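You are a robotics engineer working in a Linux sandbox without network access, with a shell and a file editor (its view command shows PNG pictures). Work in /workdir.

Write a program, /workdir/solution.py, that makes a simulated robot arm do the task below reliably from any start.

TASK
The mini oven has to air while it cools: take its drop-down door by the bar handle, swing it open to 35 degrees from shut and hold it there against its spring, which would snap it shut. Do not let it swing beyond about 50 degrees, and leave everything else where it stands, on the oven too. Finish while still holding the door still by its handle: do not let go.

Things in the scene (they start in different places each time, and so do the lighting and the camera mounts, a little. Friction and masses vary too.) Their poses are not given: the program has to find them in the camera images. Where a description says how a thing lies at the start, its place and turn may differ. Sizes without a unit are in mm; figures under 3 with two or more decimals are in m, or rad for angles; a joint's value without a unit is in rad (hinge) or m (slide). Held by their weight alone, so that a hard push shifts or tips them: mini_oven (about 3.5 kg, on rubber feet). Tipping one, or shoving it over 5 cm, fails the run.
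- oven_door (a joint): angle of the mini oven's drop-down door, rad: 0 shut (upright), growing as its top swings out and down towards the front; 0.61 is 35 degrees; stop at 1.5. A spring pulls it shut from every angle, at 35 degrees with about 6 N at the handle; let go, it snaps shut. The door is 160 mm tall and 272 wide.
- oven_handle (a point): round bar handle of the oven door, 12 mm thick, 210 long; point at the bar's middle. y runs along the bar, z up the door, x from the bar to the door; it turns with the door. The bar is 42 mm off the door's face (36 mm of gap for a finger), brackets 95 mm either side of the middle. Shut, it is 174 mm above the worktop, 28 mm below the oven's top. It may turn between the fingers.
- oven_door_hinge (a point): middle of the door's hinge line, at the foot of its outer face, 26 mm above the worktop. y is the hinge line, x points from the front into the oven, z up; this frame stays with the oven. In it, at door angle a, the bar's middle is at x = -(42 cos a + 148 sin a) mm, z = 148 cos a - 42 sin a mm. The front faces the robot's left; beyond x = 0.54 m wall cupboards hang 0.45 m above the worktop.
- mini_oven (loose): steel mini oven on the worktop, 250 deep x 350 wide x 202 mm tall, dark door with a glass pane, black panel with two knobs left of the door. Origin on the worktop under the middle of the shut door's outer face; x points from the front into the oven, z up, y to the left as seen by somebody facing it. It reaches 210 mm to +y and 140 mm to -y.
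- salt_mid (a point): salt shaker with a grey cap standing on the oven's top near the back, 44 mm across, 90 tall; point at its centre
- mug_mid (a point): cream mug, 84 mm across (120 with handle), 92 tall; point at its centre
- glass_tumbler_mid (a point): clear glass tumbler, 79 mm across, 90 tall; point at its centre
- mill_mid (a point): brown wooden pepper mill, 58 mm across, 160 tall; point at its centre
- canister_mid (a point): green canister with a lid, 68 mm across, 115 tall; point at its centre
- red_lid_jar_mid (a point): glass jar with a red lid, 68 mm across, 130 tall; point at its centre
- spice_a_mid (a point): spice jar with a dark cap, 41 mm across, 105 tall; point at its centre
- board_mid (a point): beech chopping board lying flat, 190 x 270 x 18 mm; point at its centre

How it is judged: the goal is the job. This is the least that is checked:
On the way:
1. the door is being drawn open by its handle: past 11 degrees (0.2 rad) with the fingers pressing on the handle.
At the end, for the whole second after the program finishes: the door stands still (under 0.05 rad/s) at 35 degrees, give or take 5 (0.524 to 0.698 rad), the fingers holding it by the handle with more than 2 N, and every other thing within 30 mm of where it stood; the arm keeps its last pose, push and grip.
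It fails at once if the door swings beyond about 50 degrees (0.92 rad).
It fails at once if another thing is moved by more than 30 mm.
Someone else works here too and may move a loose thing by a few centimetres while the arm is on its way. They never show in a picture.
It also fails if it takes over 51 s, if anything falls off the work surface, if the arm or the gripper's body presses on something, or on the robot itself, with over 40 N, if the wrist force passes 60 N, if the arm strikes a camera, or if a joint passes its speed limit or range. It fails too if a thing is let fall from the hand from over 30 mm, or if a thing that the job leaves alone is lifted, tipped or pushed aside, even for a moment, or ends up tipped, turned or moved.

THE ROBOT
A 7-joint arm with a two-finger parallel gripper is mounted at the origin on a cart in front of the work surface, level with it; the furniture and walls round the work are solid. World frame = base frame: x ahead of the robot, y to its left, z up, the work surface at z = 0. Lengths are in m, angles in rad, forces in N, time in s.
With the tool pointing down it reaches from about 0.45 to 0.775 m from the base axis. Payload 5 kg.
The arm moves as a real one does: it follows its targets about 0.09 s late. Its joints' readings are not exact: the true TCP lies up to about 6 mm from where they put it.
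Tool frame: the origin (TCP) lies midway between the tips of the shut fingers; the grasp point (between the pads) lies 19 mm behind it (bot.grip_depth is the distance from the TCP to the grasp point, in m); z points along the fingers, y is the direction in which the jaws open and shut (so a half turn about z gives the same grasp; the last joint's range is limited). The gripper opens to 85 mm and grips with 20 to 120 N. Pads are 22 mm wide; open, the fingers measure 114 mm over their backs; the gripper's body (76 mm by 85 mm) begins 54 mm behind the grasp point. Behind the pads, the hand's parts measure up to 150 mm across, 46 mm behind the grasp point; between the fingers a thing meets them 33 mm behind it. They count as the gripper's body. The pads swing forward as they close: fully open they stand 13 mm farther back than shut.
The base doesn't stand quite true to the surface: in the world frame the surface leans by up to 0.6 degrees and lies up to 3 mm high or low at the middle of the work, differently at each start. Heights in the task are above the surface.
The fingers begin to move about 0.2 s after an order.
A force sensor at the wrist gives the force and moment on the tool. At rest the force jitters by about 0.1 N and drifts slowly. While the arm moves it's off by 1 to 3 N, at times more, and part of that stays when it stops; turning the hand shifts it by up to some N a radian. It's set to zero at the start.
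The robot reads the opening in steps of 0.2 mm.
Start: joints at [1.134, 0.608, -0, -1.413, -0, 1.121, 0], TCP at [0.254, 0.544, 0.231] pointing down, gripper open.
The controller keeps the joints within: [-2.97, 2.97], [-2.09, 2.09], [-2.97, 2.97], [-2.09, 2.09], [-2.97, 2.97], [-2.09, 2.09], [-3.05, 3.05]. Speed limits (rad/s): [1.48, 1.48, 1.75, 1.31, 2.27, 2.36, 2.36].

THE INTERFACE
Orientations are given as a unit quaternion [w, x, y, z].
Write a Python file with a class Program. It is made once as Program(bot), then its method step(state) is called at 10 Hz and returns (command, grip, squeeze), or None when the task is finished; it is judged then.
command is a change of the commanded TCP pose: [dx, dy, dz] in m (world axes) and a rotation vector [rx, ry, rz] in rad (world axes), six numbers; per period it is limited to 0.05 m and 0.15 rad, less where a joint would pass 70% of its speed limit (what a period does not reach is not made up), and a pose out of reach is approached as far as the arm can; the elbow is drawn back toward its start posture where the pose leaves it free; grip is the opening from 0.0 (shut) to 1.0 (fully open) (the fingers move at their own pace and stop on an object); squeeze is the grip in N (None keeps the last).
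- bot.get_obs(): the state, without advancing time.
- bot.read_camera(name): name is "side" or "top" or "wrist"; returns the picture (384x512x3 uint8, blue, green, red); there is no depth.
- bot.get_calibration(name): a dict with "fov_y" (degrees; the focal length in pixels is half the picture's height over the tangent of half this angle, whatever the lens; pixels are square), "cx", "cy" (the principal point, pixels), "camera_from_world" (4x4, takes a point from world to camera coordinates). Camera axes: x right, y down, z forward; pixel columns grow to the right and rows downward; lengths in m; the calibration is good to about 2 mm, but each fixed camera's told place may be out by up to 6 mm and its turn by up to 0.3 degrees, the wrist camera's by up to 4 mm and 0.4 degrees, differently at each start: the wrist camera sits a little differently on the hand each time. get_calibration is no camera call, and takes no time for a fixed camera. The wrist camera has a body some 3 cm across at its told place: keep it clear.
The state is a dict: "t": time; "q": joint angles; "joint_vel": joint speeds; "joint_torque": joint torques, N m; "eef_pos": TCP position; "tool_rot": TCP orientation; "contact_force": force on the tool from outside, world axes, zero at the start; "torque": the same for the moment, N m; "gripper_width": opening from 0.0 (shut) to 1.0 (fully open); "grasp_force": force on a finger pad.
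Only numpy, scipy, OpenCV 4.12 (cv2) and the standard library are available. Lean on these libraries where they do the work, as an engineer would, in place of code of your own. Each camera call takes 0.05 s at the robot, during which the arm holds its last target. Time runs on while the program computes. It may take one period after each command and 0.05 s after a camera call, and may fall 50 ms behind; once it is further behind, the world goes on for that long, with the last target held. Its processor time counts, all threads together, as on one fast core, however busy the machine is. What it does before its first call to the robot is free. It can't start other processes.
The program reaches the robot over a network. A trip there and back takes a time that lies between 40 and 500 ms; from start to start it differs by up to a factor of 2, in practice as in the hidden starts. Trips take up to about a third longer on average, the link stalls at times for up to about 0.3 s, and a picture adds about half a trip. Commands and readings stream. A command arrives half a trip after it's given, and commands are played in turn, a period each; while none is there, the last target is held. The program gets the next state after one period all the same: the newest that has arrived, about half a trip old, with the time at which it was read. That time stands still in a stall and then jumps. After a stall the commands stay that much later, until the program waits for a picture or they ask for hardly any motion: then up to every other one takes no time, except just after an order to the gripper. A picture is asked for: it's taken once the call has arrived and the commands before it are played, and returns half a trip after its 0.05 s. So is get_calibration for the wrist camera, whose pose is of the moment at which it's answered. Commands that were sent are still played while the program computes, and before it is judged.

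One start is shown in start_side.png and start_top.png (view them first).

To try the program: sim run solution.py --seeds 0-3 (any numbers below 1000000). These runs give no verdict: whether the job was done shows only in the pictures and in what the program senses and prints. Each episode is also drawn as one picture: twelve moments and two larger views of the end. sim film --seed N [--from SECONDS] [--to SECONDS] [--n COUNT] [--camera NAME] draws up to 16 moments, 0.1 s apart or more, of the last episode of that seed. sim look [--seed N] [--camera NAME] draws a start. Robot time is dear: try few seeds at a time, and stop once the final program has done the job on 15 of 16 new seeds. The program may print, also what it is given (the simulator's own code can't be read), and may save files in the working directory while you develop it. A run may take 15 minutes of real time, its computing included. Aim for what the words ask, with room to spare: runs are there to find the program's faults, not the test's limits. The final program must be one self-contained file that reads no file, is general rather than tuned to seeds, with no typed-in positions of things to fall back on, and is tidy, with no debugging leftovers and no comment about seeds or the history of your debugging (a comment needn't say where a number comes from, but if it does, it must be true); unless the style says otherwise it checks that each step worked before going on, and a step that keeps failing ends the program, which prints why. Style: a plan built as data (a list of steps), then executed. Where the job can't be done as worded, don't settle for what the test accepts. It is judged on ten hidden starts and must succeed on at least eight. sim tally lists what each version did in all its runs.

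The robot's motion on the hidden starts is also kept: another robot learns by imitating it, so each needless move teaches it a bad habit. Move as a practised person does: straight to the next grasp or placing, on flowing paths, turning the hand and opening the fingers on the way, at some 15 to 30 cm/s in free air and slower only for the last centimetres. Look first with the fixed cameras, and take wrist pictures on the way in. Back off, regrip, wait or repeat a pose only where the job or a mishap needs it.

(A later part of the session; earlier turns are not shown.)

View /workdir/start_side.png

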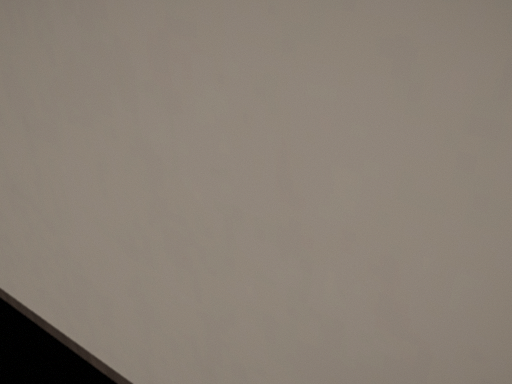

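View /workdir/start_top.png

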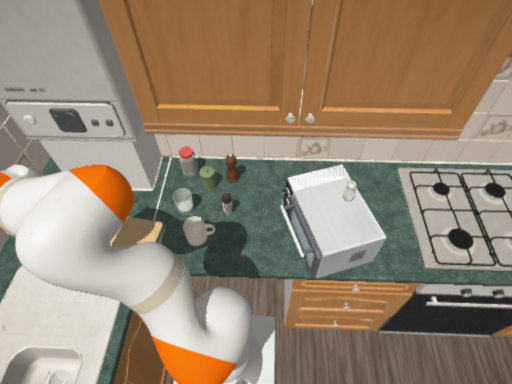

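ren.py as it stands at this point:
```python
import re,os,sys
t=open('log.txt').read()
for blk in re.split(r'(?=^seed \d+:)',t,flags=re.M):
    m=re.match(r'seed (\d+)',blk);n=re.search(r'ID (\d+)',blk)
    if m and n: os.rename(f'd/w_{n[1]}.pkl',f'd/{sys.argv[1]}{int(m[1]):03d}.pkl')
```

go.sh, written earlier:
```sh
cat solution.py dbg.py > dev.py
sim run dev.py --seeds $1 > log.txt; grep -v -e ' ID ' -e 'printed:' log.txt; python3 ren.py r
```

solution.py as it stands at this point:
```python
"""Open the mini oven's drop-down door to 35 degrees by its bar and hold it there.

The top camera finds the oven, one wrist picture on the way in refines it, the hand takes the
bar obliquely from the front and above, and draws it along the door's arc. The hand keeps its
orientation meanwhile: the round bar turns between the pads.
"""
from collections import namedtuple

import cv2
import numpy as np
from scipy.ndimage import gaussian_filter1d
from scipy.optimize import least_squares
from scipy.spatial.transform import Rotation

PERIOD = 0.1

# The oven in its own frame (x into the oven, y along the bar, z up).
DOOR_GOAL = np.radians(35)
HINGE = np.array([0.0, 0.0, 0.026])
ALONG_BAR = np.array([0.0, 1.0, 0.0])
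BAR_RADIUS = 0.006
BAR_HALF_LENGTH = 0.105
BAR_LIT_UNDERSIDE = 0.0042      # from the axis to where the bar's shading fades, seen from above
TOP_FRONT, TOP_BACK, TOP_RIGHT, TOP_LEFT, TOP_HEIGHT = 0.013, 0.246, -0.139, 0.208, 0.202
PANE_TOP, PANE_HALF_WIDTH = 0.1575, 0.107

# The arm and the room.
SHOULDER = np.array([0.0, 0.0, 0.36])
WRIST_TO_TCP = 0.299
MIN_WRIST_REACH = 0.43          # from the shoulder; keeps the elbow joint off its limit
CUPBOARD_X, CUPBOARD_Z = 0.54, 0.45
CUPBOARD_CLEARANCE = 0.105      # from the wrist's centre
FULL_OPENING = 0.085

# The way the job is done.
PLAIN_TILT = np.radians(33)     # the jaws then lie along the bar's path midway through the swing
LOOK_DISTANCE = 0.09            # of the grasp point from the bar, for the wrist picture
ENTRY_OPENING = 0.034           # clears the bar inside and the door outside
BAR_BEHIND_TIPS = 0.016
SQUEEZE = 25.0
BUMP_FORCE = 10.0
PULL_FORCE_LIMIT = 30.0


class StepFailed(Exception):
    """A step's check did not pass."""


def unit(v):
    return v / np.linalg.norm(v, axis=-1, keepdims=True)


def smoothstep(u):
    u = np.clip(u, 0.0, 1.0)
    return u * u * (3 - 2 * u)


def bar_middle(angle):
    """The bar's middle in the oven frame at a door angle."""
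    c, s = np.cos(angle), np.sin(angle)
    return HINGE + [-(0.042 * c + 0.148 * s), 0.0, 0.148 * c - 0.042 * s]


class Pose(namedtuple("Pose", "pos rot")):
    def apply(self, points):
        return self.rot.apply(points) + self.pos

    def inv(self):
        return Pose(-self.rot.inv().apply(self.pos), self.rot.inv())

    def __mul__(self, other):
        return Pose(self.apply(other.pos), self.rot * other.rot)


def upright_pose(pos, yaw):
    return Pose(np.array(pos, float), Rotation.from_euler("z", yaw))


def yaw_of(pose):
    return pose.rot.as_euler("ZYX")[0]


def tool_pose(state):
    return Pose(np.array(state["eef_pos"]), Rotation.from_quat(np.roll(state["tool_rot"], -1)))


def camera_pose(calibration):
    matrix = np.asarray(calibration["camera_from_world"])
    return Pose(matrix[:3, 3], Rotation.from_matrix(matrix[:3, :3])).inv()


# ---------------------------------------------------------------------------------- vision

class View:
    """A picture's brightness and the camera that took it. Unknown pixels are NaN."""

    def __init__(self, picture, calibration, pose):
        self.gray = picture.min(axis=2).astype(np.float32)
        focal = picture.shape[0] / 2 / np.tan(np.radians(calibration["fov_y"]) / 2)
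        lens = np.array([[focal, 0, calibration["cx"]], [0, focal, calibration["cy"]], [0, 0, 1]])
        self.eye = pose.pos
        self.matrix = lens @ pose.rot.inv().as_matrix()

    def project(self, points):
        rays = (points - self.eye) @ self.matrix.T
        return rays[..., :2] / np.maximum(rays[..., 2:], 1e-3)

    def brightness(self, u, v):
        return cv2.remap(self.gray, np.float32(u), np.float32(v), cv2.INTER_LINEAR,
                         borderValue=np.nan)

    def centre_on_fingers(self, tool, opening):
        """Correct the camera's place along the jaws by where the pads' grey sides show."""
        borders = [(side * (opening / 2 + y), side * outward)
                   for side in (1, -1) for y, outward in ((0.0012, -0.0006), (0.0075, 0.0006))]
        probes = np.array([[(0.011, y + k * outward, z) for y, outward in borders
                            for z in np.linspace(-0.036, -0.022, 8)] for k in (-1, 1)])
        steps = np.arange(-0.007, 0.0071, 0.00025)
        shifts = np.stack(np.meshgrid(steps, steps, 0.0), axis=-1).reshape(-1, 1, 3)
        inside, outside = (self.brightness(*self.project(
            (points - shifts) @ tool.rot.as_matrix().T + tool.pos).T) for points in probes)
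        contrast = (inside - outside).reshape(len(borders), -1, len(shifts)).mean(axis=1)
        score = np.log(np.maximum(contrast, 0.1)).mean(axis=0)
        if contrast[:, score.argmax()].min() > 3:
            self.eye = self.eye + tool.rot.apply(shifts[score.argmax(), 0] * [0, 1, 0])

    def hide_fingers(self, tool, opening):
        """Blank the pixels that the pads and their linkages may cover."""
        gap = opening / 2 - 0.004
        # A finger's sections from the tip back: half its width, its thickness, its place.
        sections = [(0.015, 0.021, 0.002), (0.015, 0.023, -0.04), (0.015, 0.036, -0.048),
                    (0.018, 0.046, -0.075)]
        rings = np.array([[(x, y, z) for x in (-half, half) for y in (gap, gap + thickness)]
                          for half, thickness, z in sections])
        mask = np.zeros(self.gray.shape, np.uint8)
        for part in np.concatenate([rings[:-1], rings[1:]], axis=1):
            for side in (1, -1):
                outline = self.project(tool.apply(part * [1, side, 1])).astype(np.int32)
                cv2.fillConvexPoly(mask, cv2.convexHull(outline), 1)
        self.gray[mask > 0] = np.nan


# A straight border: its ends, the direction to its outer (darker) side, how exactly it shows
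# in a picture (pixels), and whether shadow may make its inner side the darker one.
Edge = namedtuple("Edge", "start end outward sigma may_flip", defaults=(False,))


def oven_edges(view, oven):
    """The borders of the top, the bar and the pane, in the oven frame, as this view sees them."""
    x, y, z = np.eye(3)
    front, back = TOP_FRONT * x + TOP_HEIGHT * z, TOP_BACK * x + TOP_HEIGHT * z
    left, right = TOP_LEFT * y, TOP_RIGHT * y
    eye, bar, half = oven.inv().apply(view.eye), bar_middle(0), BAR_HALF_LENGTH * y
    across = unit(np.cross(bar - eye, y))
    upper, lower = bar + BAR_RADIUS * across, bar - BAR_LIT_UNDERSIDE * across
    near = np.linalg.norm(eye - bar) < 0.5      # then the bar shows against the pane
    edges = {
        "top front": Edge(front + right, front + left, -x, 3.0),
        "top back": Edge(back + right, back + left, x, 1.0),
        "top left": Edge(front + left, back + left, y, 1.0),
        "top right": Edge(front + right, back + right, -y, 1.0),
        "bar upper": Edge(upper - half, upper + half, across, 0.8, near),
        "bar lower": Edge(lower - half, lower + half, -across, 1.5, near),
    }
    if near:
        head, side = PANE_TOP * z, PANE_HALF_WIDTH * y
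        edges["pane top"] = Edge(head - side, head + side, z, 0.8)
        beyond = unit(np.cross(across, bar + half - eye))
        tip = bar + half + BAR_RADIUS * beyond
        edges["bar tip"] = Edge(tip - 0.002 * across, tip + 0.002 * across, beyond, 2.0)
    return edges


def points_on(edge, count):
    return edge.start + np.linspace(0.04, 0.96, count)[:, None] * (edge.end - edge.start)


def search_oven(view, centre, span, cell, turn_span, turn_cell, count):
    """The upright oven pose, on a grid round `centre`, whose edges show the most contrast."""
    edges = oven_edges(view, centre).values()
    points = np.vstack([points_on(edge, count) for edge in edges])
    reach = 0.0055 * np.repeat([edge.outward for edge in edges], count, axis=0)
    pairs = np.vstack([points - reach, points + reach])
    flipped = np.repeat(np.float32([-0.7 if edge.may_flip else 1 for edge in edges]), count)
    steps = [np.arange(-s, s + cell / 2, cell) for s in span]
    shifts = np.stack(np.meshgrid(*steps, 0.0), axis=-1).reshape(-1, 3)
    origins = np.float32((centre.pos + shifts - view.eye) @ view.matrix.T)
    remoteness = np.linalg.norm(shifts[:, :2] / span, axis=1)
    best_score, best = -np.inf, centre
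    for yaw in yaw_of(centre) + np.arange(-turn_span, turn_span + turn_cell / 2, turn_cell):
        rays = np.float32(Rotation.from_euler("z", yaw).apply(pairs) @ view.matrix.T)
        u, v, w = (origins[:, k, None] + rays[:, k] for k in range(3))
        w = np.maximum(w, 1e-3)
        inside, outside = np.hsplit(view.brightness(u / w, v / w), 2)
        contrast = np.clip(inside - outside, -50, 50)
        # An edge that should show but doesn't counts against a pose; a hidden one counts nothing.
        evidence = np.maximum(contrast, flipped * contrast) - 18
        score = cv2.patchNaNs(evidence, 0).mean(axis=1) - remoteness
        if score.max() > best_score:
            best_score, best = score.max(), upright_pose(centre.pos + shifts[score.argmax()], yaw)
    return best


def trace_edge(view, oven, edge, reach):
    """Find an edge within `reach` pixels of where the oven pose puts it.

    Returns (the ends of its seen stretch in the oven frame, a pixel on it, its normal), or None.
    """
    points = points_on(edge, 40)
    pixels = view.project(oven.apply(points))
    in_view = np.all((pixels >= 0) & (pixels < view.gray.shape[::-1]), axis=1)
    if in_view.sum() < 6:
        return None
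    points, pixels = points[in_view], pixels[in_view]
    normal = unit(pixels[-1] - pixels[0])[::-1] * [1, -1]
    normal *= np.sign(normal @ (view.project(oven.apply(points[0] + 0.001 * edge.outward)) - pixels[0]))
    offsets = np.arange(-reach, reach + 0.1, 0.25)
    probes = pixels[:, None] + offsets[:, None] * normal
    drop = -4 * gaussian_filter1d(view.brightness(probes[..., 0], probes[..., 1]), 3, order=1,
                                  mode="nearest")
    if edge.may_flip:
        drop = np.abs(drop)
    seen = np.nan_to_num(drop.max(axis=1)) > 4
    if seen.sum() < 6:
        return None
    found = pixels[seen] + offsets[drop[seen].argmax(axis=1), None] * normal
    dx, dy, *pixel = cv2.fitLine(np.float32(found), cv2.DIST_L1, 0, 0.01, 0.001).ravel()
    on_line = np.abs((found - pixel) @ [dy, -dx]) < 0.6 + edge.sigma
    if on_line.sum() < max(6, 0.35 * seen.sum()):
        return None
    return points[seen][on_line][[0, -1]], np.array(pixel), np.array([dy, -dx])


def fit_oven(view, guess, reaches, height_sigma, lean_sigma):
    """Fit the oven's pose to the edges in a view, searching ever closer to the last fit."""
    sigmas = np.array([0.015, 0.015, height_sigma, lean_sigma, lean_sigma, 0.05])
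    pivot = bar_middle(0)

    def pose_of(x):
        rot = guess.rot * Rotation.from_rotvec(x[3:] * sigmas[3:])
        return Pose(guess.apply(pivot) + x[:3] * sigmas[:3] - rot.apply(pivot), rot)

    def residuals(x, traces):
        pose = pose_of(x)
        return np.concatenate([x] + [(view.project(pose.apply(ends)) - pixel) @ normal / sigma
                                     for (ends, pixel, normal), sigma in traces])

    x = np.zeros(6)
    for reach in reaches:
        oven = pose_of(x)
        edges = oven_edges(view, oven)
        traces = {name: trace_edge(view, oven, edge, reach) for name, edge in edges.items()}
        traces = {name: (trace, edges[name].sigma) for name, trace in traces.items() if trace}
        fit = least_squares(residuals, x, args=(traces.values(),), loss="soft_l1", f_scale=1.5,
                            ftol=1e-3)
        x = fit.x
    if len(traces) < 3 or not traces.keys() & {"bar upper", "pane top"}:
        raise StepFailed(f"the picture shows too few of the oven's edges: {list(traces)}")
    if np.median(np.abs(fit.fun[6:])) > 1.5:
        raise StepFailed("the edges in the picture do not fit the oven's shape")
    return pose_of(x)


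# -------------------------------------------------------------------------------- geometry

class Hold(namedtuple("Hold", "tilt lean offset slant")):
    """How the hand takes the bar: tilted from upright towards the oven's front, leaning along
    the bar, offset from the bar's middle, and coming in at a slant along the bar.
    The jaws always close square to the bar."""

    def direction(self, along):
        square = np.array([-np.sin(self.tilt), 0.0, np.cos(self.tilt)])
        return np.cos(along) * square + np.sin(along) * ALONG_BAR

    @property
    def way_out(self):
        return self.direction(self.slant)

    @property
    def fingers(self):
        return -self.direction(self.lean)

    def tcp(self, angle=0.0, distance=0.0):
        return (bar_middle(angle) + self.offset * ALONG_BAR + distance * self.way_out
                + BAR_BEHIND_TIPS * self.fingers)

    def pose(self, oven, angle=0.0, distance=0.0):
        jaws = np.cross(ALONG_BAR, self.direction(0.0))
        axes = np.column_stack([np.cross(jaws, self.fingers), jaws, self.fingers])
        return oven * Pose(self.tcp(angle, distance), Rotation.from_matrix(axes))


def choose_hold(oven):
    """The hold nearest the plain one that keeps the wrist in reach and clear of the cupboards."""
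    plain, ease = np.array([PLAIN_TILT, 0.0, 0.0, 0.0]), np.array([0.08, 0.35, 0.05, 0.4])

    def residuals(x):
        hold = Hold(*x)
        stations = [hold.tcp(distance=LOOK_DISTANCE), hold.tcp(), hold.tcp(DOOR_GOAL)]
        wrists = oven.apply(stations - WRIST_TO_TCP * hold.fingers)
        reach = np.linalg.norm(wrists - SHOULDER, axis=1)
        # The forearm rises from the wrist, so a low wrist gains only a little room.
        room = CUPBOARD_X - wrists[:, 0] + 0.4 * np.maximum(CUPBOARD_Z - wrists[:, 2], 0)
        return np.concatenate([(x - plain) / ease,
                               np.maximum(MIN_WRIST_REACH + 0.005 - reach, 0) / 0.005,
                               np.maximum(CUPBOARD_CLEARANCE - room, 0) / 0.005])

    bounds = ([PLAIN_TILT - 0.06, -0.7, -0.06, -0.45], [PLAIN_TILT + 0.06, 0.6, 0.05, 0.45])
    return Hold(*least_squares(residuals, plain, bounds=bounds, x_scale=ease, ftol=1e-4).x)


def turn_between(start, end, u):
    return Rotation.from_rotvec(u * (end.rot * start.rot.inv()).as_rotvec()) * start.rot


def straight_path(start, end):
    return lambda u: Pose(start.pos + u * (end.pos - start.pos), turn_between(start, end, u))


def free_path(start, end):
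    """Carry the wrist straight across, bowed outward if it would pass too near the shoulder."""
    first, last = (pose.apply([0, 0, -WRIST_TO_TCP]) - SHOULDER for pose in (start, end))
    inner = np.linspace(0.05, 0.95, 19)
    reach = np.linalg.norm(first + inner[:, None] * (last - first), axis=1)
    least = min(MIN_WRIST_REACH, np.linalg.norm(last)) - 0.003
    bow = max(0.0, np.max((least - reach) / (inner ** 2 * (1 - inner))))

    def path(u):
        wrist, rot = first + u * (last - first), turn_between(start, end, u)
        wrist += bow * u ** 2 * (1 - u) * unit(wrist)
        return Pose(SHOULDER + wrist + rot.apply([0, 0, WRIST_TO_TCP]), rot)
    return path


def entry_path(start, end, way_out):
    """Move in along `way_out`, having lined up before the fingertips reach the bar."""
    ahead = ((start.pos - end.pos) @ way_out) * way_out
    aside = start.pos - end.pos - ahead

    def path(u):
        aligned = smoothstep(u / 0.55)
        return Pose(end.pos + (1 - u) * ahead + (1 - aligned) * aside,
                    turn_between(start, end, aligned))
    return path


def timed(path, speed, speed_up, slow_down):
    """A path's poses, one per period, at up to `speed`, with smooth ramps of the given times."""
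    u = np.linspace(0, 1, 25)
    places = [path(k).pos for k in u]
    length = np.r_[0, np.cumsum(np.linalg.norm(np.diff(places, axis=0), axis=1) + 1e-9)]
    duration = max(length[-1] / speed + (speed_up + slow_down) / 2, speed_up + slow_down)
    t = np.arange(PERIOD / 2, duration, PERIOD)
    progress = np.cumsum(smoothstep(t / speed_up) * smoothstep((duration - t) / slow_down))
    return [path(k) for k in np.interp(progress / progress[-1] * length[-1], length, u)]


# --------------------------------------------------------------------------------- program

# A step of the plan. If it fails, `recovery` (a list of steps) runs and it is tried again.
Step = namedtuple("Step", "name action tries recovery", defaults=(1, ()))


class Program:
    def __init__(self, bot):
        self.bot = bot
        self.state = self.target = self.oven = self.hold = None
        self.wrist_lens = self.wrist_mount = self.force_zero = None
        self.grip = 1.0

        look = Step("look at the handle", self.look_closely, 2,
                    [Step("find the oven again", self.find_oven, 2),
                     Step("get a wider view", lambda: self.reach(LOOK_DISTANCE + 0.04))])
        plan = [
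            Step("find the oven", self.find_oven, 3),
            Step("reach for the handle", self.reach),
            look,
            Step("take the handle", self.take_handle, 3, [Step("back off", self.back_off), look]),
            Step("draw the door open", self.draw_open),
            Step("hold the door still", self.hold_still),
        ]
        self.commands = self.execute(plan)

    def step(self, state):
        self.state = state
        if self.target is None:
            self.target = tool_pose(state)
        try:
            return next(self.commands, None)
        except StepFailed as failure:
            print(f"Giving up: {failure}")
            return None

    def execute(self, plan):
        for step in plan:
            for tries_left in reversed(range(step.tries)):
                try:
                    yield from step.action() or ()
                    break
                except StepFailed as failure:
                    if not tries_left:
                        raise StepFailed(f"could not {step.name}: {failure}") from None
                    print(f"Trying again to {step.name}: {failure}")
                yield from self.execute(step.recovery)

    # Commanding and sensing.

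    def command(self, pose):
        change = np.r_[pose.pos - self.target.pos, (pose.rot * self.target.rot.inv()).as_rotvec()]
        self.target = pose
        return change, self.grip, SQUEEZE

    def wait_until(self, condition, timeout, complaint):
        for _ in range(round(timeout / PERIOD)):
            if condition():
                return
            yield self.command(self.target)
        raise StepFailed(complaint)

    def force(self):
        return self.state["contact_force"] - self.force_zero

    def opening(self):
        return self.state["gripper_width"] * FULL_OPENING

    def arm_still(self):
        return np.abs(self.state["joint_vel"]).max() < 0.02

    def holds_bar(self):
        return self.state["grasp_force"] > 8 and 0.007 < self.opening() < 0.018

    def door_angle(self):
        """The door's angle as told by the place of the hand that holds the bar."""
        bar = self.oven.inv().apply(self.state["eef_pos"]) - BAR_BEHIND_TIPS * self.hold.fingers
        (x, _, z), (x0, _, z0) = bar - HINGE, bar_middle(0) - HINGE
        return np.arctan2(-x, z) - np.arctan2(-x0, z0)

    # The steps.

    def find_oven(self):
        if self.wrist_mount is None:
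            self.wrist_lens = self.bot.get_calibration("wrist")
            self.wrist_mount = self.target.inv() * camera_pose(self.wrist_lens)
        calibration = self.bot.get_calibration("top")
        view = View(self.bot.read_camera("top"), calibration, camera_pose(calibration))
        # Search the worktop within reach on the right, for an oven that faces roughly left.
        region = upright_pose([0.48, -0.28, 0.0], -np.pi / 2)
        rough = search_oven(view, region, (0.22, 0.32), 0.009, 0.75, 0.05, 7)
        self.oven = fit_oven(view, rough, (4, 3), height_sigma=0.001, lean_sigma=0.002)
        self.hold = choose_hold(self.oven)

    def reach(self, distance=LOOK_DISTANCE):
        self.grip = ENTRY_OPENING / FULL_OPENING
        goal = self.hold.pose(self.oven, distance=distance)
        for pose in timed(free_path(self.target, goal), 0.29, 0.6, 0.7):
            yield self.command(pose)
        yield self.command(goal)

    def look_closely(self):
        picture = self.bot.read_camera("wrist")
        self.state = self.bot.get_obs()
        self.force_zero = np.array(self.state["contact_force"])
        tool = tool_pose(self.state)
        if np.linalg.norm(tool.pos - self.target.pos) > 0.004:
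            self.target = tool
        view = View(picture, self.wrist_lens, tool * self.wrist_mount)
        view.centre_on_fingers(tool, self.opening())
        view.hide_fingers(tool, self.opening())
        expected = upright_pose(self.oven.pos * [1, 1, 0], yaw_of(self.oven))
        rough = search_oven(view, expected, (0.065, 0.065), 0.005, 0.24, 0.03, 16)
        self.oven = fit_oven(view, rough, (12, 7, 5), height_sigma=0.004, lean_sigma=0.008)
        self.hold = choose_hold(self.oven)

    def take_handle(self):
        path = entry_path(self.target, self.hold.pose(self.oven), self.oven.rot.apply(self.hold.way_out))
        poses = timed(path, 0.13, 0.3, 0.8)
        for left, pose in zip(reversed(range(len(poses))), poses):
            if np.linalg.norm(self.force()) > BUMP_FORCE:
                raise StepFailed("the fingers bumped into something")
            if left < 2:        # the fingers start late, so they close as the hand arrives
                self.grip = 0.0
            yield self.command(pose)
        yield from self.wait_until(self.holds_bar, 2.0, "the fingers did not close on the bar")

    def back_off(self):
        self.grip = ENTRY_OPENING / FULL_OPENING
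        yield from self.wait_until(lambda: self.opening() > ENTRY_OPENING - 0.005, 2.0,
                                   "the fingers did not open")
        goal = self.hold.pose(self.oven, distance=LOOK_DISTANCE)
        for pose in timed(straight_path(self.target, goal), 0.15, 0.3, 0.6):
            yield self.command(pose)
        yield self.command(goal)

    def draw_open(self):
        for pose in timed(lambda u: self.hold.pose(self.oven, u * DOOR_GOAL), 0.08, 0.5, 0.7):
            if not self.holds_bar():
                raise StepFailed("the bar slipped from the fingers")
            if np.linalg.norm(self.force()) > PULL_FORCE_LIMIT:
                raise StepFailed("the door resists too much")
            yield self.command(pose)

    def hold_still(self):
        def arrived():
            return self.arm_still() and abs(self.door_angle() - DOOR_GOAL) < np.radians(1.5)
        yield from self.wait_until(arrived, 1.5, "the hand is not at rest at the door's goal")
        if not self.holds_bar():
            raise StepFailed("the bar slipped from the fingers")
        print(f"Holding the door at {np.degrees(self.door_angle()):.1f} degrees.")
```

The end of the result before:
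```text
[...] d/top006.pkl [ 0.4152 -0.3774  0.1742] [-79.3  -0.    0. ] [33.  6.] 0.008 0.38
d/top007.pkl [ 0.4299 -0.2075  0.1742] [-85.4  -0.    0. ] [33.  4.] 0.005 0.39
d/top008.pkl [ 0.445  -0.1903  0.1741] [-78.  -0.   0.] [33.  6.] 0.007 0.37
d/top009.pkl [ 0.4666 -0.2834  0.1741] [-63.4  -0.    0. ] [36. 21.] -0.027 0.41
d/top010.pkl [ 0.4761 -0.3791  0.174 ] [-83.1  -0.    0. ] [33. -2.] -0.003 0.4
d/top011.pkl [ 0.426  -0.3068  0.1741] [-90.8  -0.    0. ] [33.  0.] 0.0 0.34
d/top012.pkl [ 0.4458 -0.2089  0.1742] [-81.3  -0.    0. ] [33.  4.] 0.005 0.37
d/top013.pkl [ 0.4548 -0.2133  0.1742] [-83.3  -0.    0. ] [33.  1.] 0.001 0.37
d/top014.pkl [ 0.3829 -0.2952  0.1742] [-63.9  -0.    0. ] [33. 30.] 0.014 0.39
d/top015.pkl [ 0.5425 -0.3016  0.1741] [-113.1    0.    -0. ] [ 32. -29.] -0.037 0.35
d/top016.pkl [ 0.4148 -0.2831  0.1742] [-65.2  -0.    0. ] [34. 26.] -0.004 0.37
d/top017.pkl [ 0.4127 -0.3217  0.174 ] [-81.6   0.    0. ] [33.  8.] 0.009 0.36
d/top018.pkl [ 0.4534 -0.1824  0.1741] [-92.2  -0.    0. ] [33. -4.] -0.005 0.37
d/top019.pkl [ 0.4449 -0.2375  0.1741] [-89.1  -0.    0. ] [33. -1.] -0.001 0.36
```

```bash
cd /workdir; python3 - <<'E'
t=open('solution.py').read()
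t=t.replace('''        tool = tool_pose(self.state)
        if np.linalg.norm(tool.pos - self.target.pos) > 0.004:
            self.target = tool
''','''        tool = self.target = tool_pose(self.state)
''')
t=t.replace("np.radians(1.5)","np.radians(0.8)").replace("PULL_FORCE_LIMIT = 30.0","PULL_FORCE_LIMIT = 35.0")
t=t.replace('''        print(f"Holding''','''        shutting = unit(bar_middle(DOOR_GOAL - 0.01) - bar_middle(DOOR_GOAL))
        if self.force() @ self.oven.rot.apply(shutting) < 2:
            raise StepFailed("the door's spring cannot be felt")
        print(f"Holding''')
t=t.replace('''        path = entry_path(self.target, self.hold.pose(self.oven), self.oven.rot.apply(self.hold.way_out))
        poses = timed(path, 0.13, 0.3, 0.8)''','''        way_out = self.oven.rot.apply(self.hold.way_out)
        poses = timed(entry_path(self.target, self.hold.pose(self.oven), way_out), 0.14, 0.3, 0.8)''')
open('solution.py','w').write(t)
E
bash go.sh 2 | grep -v drawn; python3 an.py q 2
cat solution.py dbg.py - > dev2.py <<'E'
_f=_P.find_oven
def ff(s):
    _f(s); s.oven=s.oven*upright_pose([.03,-.025,0],.1); s.hold=choose_hold(s.oven)
_P.find_oven=ff
_h=_P.hold_still
def hh(s):
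    yield from _h(s)
    for i in range(10):
        yield s.command(s.target); print(np.round(s.force(),1),round(np.degrees(s.door_angle()),2),s.state['grasp_force'])
_P.hold_still=hh
E
sim run dev2.py --seeds 16 > log.txt; cat log.txt; python3 ren.py r
cat solution.py dbg.py - > dev3.py <<'E'
_l=_P.look_closely
def ll(s):
    _l(s)
    if not hasattr(s,'once'): s.once=1; s.oven=s.oven*upright_pose([-.026,0,0],0)
_P.look_closely=ll
E
sim run dev3.py --seeds 17 > log.txt; cat log.txt; python3 ren.py r; python3 an.py q 2 16 17
```

View /workdir/m.png

```text
seed 2: ran (10.38 s, 0.12 s of it while the program computed)
  peaks (forces smoothed over 0.04 s; joint_speed as a share of its limit): {'wrist_N': 17.38, 'joint_speed': 0.4}
    Holding the door at 34.9 degrees.
1 run
seed 16: ran (11.15 s, 0.25 s of it while the program computed)
  peaks (forces smoothed over 0.04 s; joint_speed as a share of its limit): {'wrist_N': 18.85, 'joint_speed': 0.38}
  printed:
    Holding the door at 34.9 degrees.
    [ 1.  -4.   7.2] 34.87 27.16731548309326
    [ 1.1 -3.9  7.5] 34.87 27.167652547359467
    [ 0.8 -4.1  7. ] 34.87 27.170541286468506
    [ 0.9 -4.   7.4] 34.87 27.17199683189392
    [ 1.  -3.9  7.4] 34.87 27.177514135837555
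    [ 1.  -3.9  7.4] 34.87 27.175079584121704
    [ 0.9 -4.3  7.4] 34.87 27.173172533512115
    [ 0.9 -4.3  7.4] 34.87 27.173172533512115
    [ 1.  -4.1  7.5] 34.87 27.1724072098732
    [ 0.8 -4.1  7.4] 34.87 27.172400951385498
    ID 1799216438422573370
seed 16 drawn, picture: /workdir/pics/film_43_16.png
1 run
seed 17: stopped at 5.80 s: the force at the wrist passed 60 N (5.8 s, 0.14 s of it while the program computed)
  peaks (forces smoothed over 0.04 s; joint_speed as a share of its limit): {'wrist_N': 64.01, 'joint_speed': 0.4}
seed 17 drawn, picture: /workdir/pics/film_44_17.png
1 run
Traceback (most recent call last):
  File "/workdir/an.py", line 20, in <module>
    v0,o0=topfit(D,D['pics'][0][1],O[0]);b=O[0].inv().apply(O[-1].apply(bar_middle(0)))-bar_middle(0)
          ~~~~~~^^^^^^^^^^^^^^^^^^^^^^^^
  File "/workdir/an.py", line 6, in topfit
    tr=[trace_edge(v,guess,E[k],4) for k in ('front','left','back','right')];tr=[t for t in tr if t]
                           ~^^^
KeyError: 'front'
Traceback (most recent call last):
  File "/workdir/an.py", line 20, in <module>
    v0,o0=topfit(D,D['pics'][0][1],O[0]);b=O[0].inv().apply(O[-1].apply(bar_middle(0)))-bar_middle(0)
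          ~~~~~~^^^^^^^^^^^^^^^^^^^^^^^^
  File "/workdir/an.py", line 6, in topfit
    tr=[trace_edge(v,guess,E[k],4) for k in ('front','left','back','right')];tr=[t for t in tr if t]
                           ~^^^
KeyError: 'front'
```

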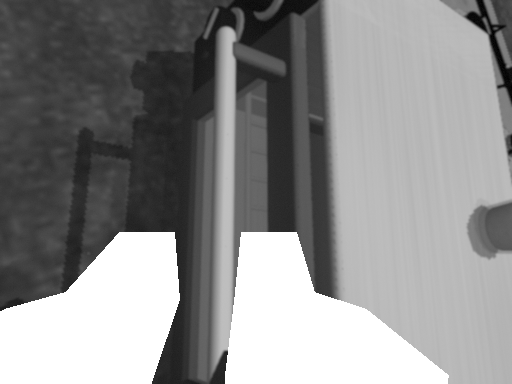

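```bash
cd /workdir; sed -i "s/E\[k\],4) for k/E['top '+k],4) for k/" an.py; python3 an.py q 2 16; cp m.png m2.png; cat > df.py <<'E'
import pickle,glob,cv2,numpy as np,sys
o=[]
for f in sorted(glob.glob(sys.argv[1])):
    D=pickle.load(open(f,'rb'));a=D['pics'][0][1][130:300,150:430];b=D['pics'][-2][1][130:300,150:430]
    g=lambda x:cv2.cvtColor(x,cv2.COLOR_BGR2GRAY)
    m=cv2.resize(np.dstack([g(a),g(a),g(b)]),None,fx=1.6,fy=1.6);cv2.putText(m,f,(5,15),0,.5,(0,255,255));o.append(m)
while len(o)%4:o.append(o[0]*0)
cv2.imwrite('m.png',np.vstack([np.hstack(o[i:i+4]) for i in range(0,len(o),4)]))
E
python3 df.py 'd/r0*'
```

View /workdir/m.png

View /workdir/pics/film_43_16.png

```text
seed 2 bar [ 433.5 -305.7  175.1] yaw 2 hold [33.   0.6  0.7] wrist-top [-0.2 -4.6  0.9] oven moved [-0.4 -0.5] 0.2deg DOOR 36.6 (shut 1.0) Fmax [ 2.5 10.3 10.7] Fend [-0.6  5.7 -8.8]
seed 16 bar [ 416.6 -272.7  185.3] yaw 24 hold [ 35.5  28.  -16.2] wrist-top [-35.1  39.   11.1] oven moved [ 6.4 18.5] -4.9deg DOOR 36.0 (shut 5.3) Fmax [ 6.3 10.8 11.5] Fend [-2.5  7.6 -2.8]
```

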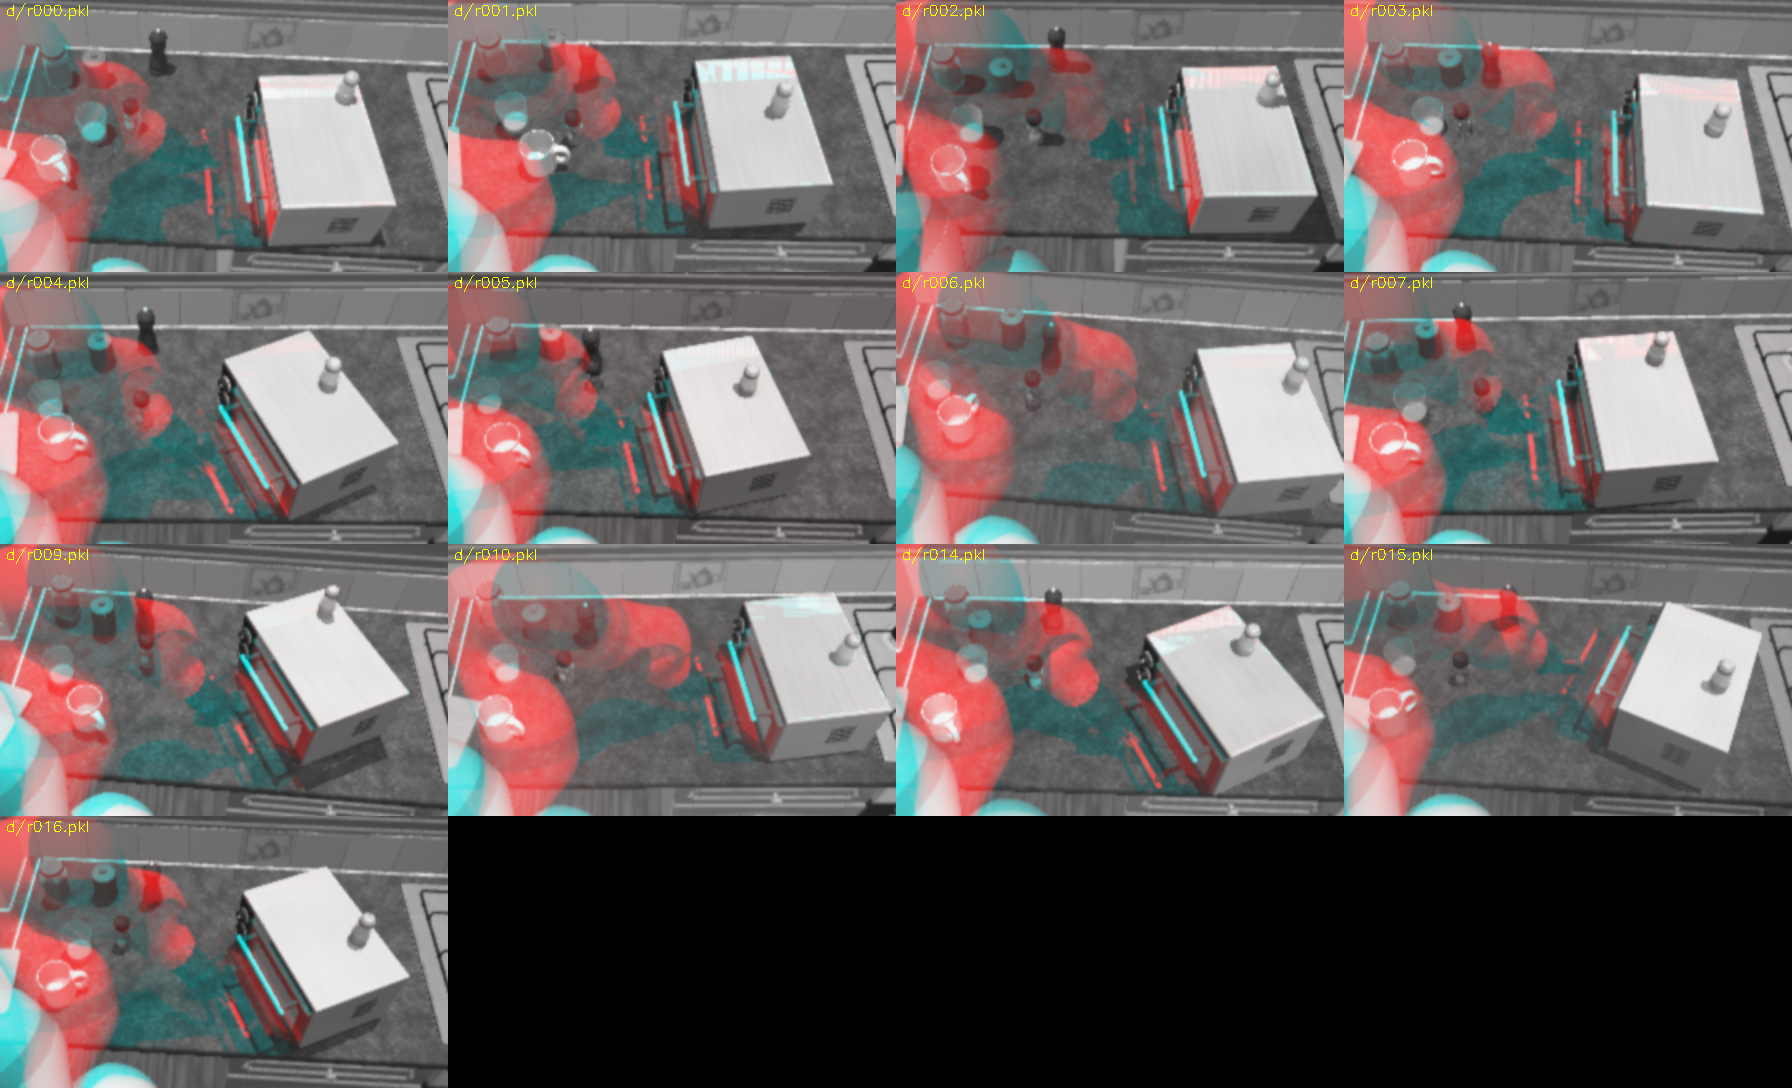

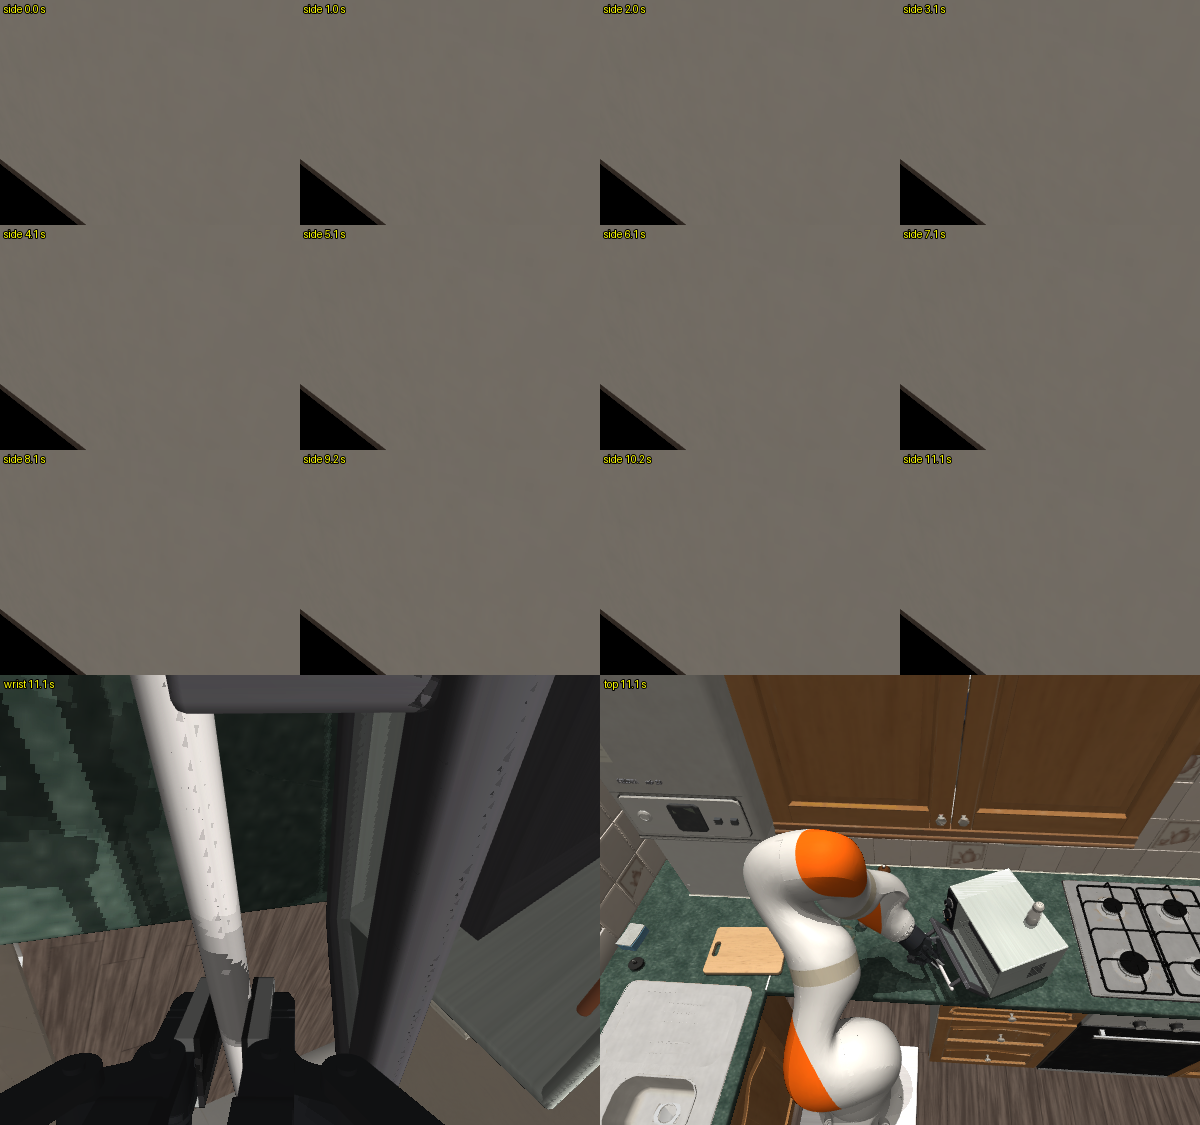

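```bash
cd /workdir; cat > dp.py <<'E'
from solution import *
import pickle,glob,sys
ims=[]
for f in sorted(glob.glob(sys.argv[1])):
    D=pickle.load(open(f,'rb'));p,m,h=D['ovens'][-1];o=Pose(p,Rotation.from_matrix(m))
    if len(h)<4: continue
    c=D['cw'];T=tool_pose(D['end']);v=View(D['pics'][-1][1],c,camera_pose(c))
    v0=View(D['pics'][1][1],c,camera_pose(c));v0.centre_on_fingers(T,.034);v.eye=v0.eye
    a=o.rot.apply(ALONG_BAR);B=T.apply([0,0,-.016]);n=unit(np.cross(B-v.eye,a));n*=np.sign(n@T.rot.apply([0,1,0]))
    P=B+np.linspace(.012,.05,30)[:,None]*a;off=np.arange(-.010,.010,.0001)
    uv=v.project((P[:,None]+off[:,None]*n).reshape(-1,3)).reshape(30,-1,2);g=np.log(v.brightness(uv[...,0],uv[...,1])+20)
    d=abs(gaussian_filter1d(g,3,order=1)).mean(0);lo=off[15+d[15:65].argmax()];hi=off[135+d[135:185].argmax()]
    dist=np.linalg.norm(np.cross(B-v.eye,a))
    print(f,'fit z %.1f'%(o.apply(bar_middle(0))[2]*1e3),'edges %.1f %.1f'%(lo*1e3,hi*1e3),'behind tips by width %.1f'%(16+1e3*dist*(1-.012/(hi-lo))),'by lower edge %.1f'%(16+1e3*dist*(1-.026/(.02-lo))))
    im=cv2.resize(D['pics'][-1][1][150:350,150:270],None,fx=3,fy=3,interpolation=cv2.INTER_CUBIC)
    for s in (-.006,.006):
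        for q in v.project(B+np.linspace(0,.05,10)[:,None]*a+s*n): cv2.circle(im,tuple(((q-150)*3+1).astype(int).tolist()),2,(0,255,0),-1)
    cv2.putText(im,f[3:6],(5,15),0,.6,(0,255,255));ims.append(im)
while len(ims)%6: ims.append(ims[0]*0)
cv2.imwrite('m.png',np.vstack([np.hstack(ims[i:i+6]) for i in range(0,len(ims),6)]))
E
python3 dp.py 'd/r0*'
```

View /workdir/m.png

```text
d/r001.pkl fit z 176.3 edges -6.9 5.7 behind tips by width 22.0 by lower edge 20.2
d/r002.pkl fit z 175.1 edges -5.7 6.4 behind tips by width 17.1 by lower edge 14.5
d/r003.pkl fit z 174.7 edges -6.1 6.3 behind tips by width 20.3 by lower edge 16.5
d/r004.pkl fit z 178.3 edges -5.7 6.1 behind tips by width 14.7 by lower edge 15.1
d/r005.pkl fit z 172.4 edges -6.1 6.3 behind tips by width 19.6 by lower edge 16.4
d/r006.pkl fit z 176.8 edges -7.3 5.6 behind tips by width 24.4 by lower edge 21.7
d/r007.pkl fit z 177.3 edges -6.1 6.4 behind tips by width 21.0 by lower edge 16.5
d/r009.pkl fit z 178.0 edges -5.9 6.2 behind tips by width 16.7 by lower edge 15.7
d/r010.pkl fit z 174.7 edges -6.6 6.1 behind tips by width 23.3 by lower edge 19.0
d/r014.pkl fit z 175.0 edges -6.8 5.3 behind tips by width 16.6 by lower edge 18.2
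d/r015.pkl fit z 171.6 edges -6.3 6.1 behind tips by width 20.9 by lower edge 17.7
d/r016.pkl fit z 185.3 edges -5.0 6.6 behind tips by width 13.4 by lower edge 12.9
```

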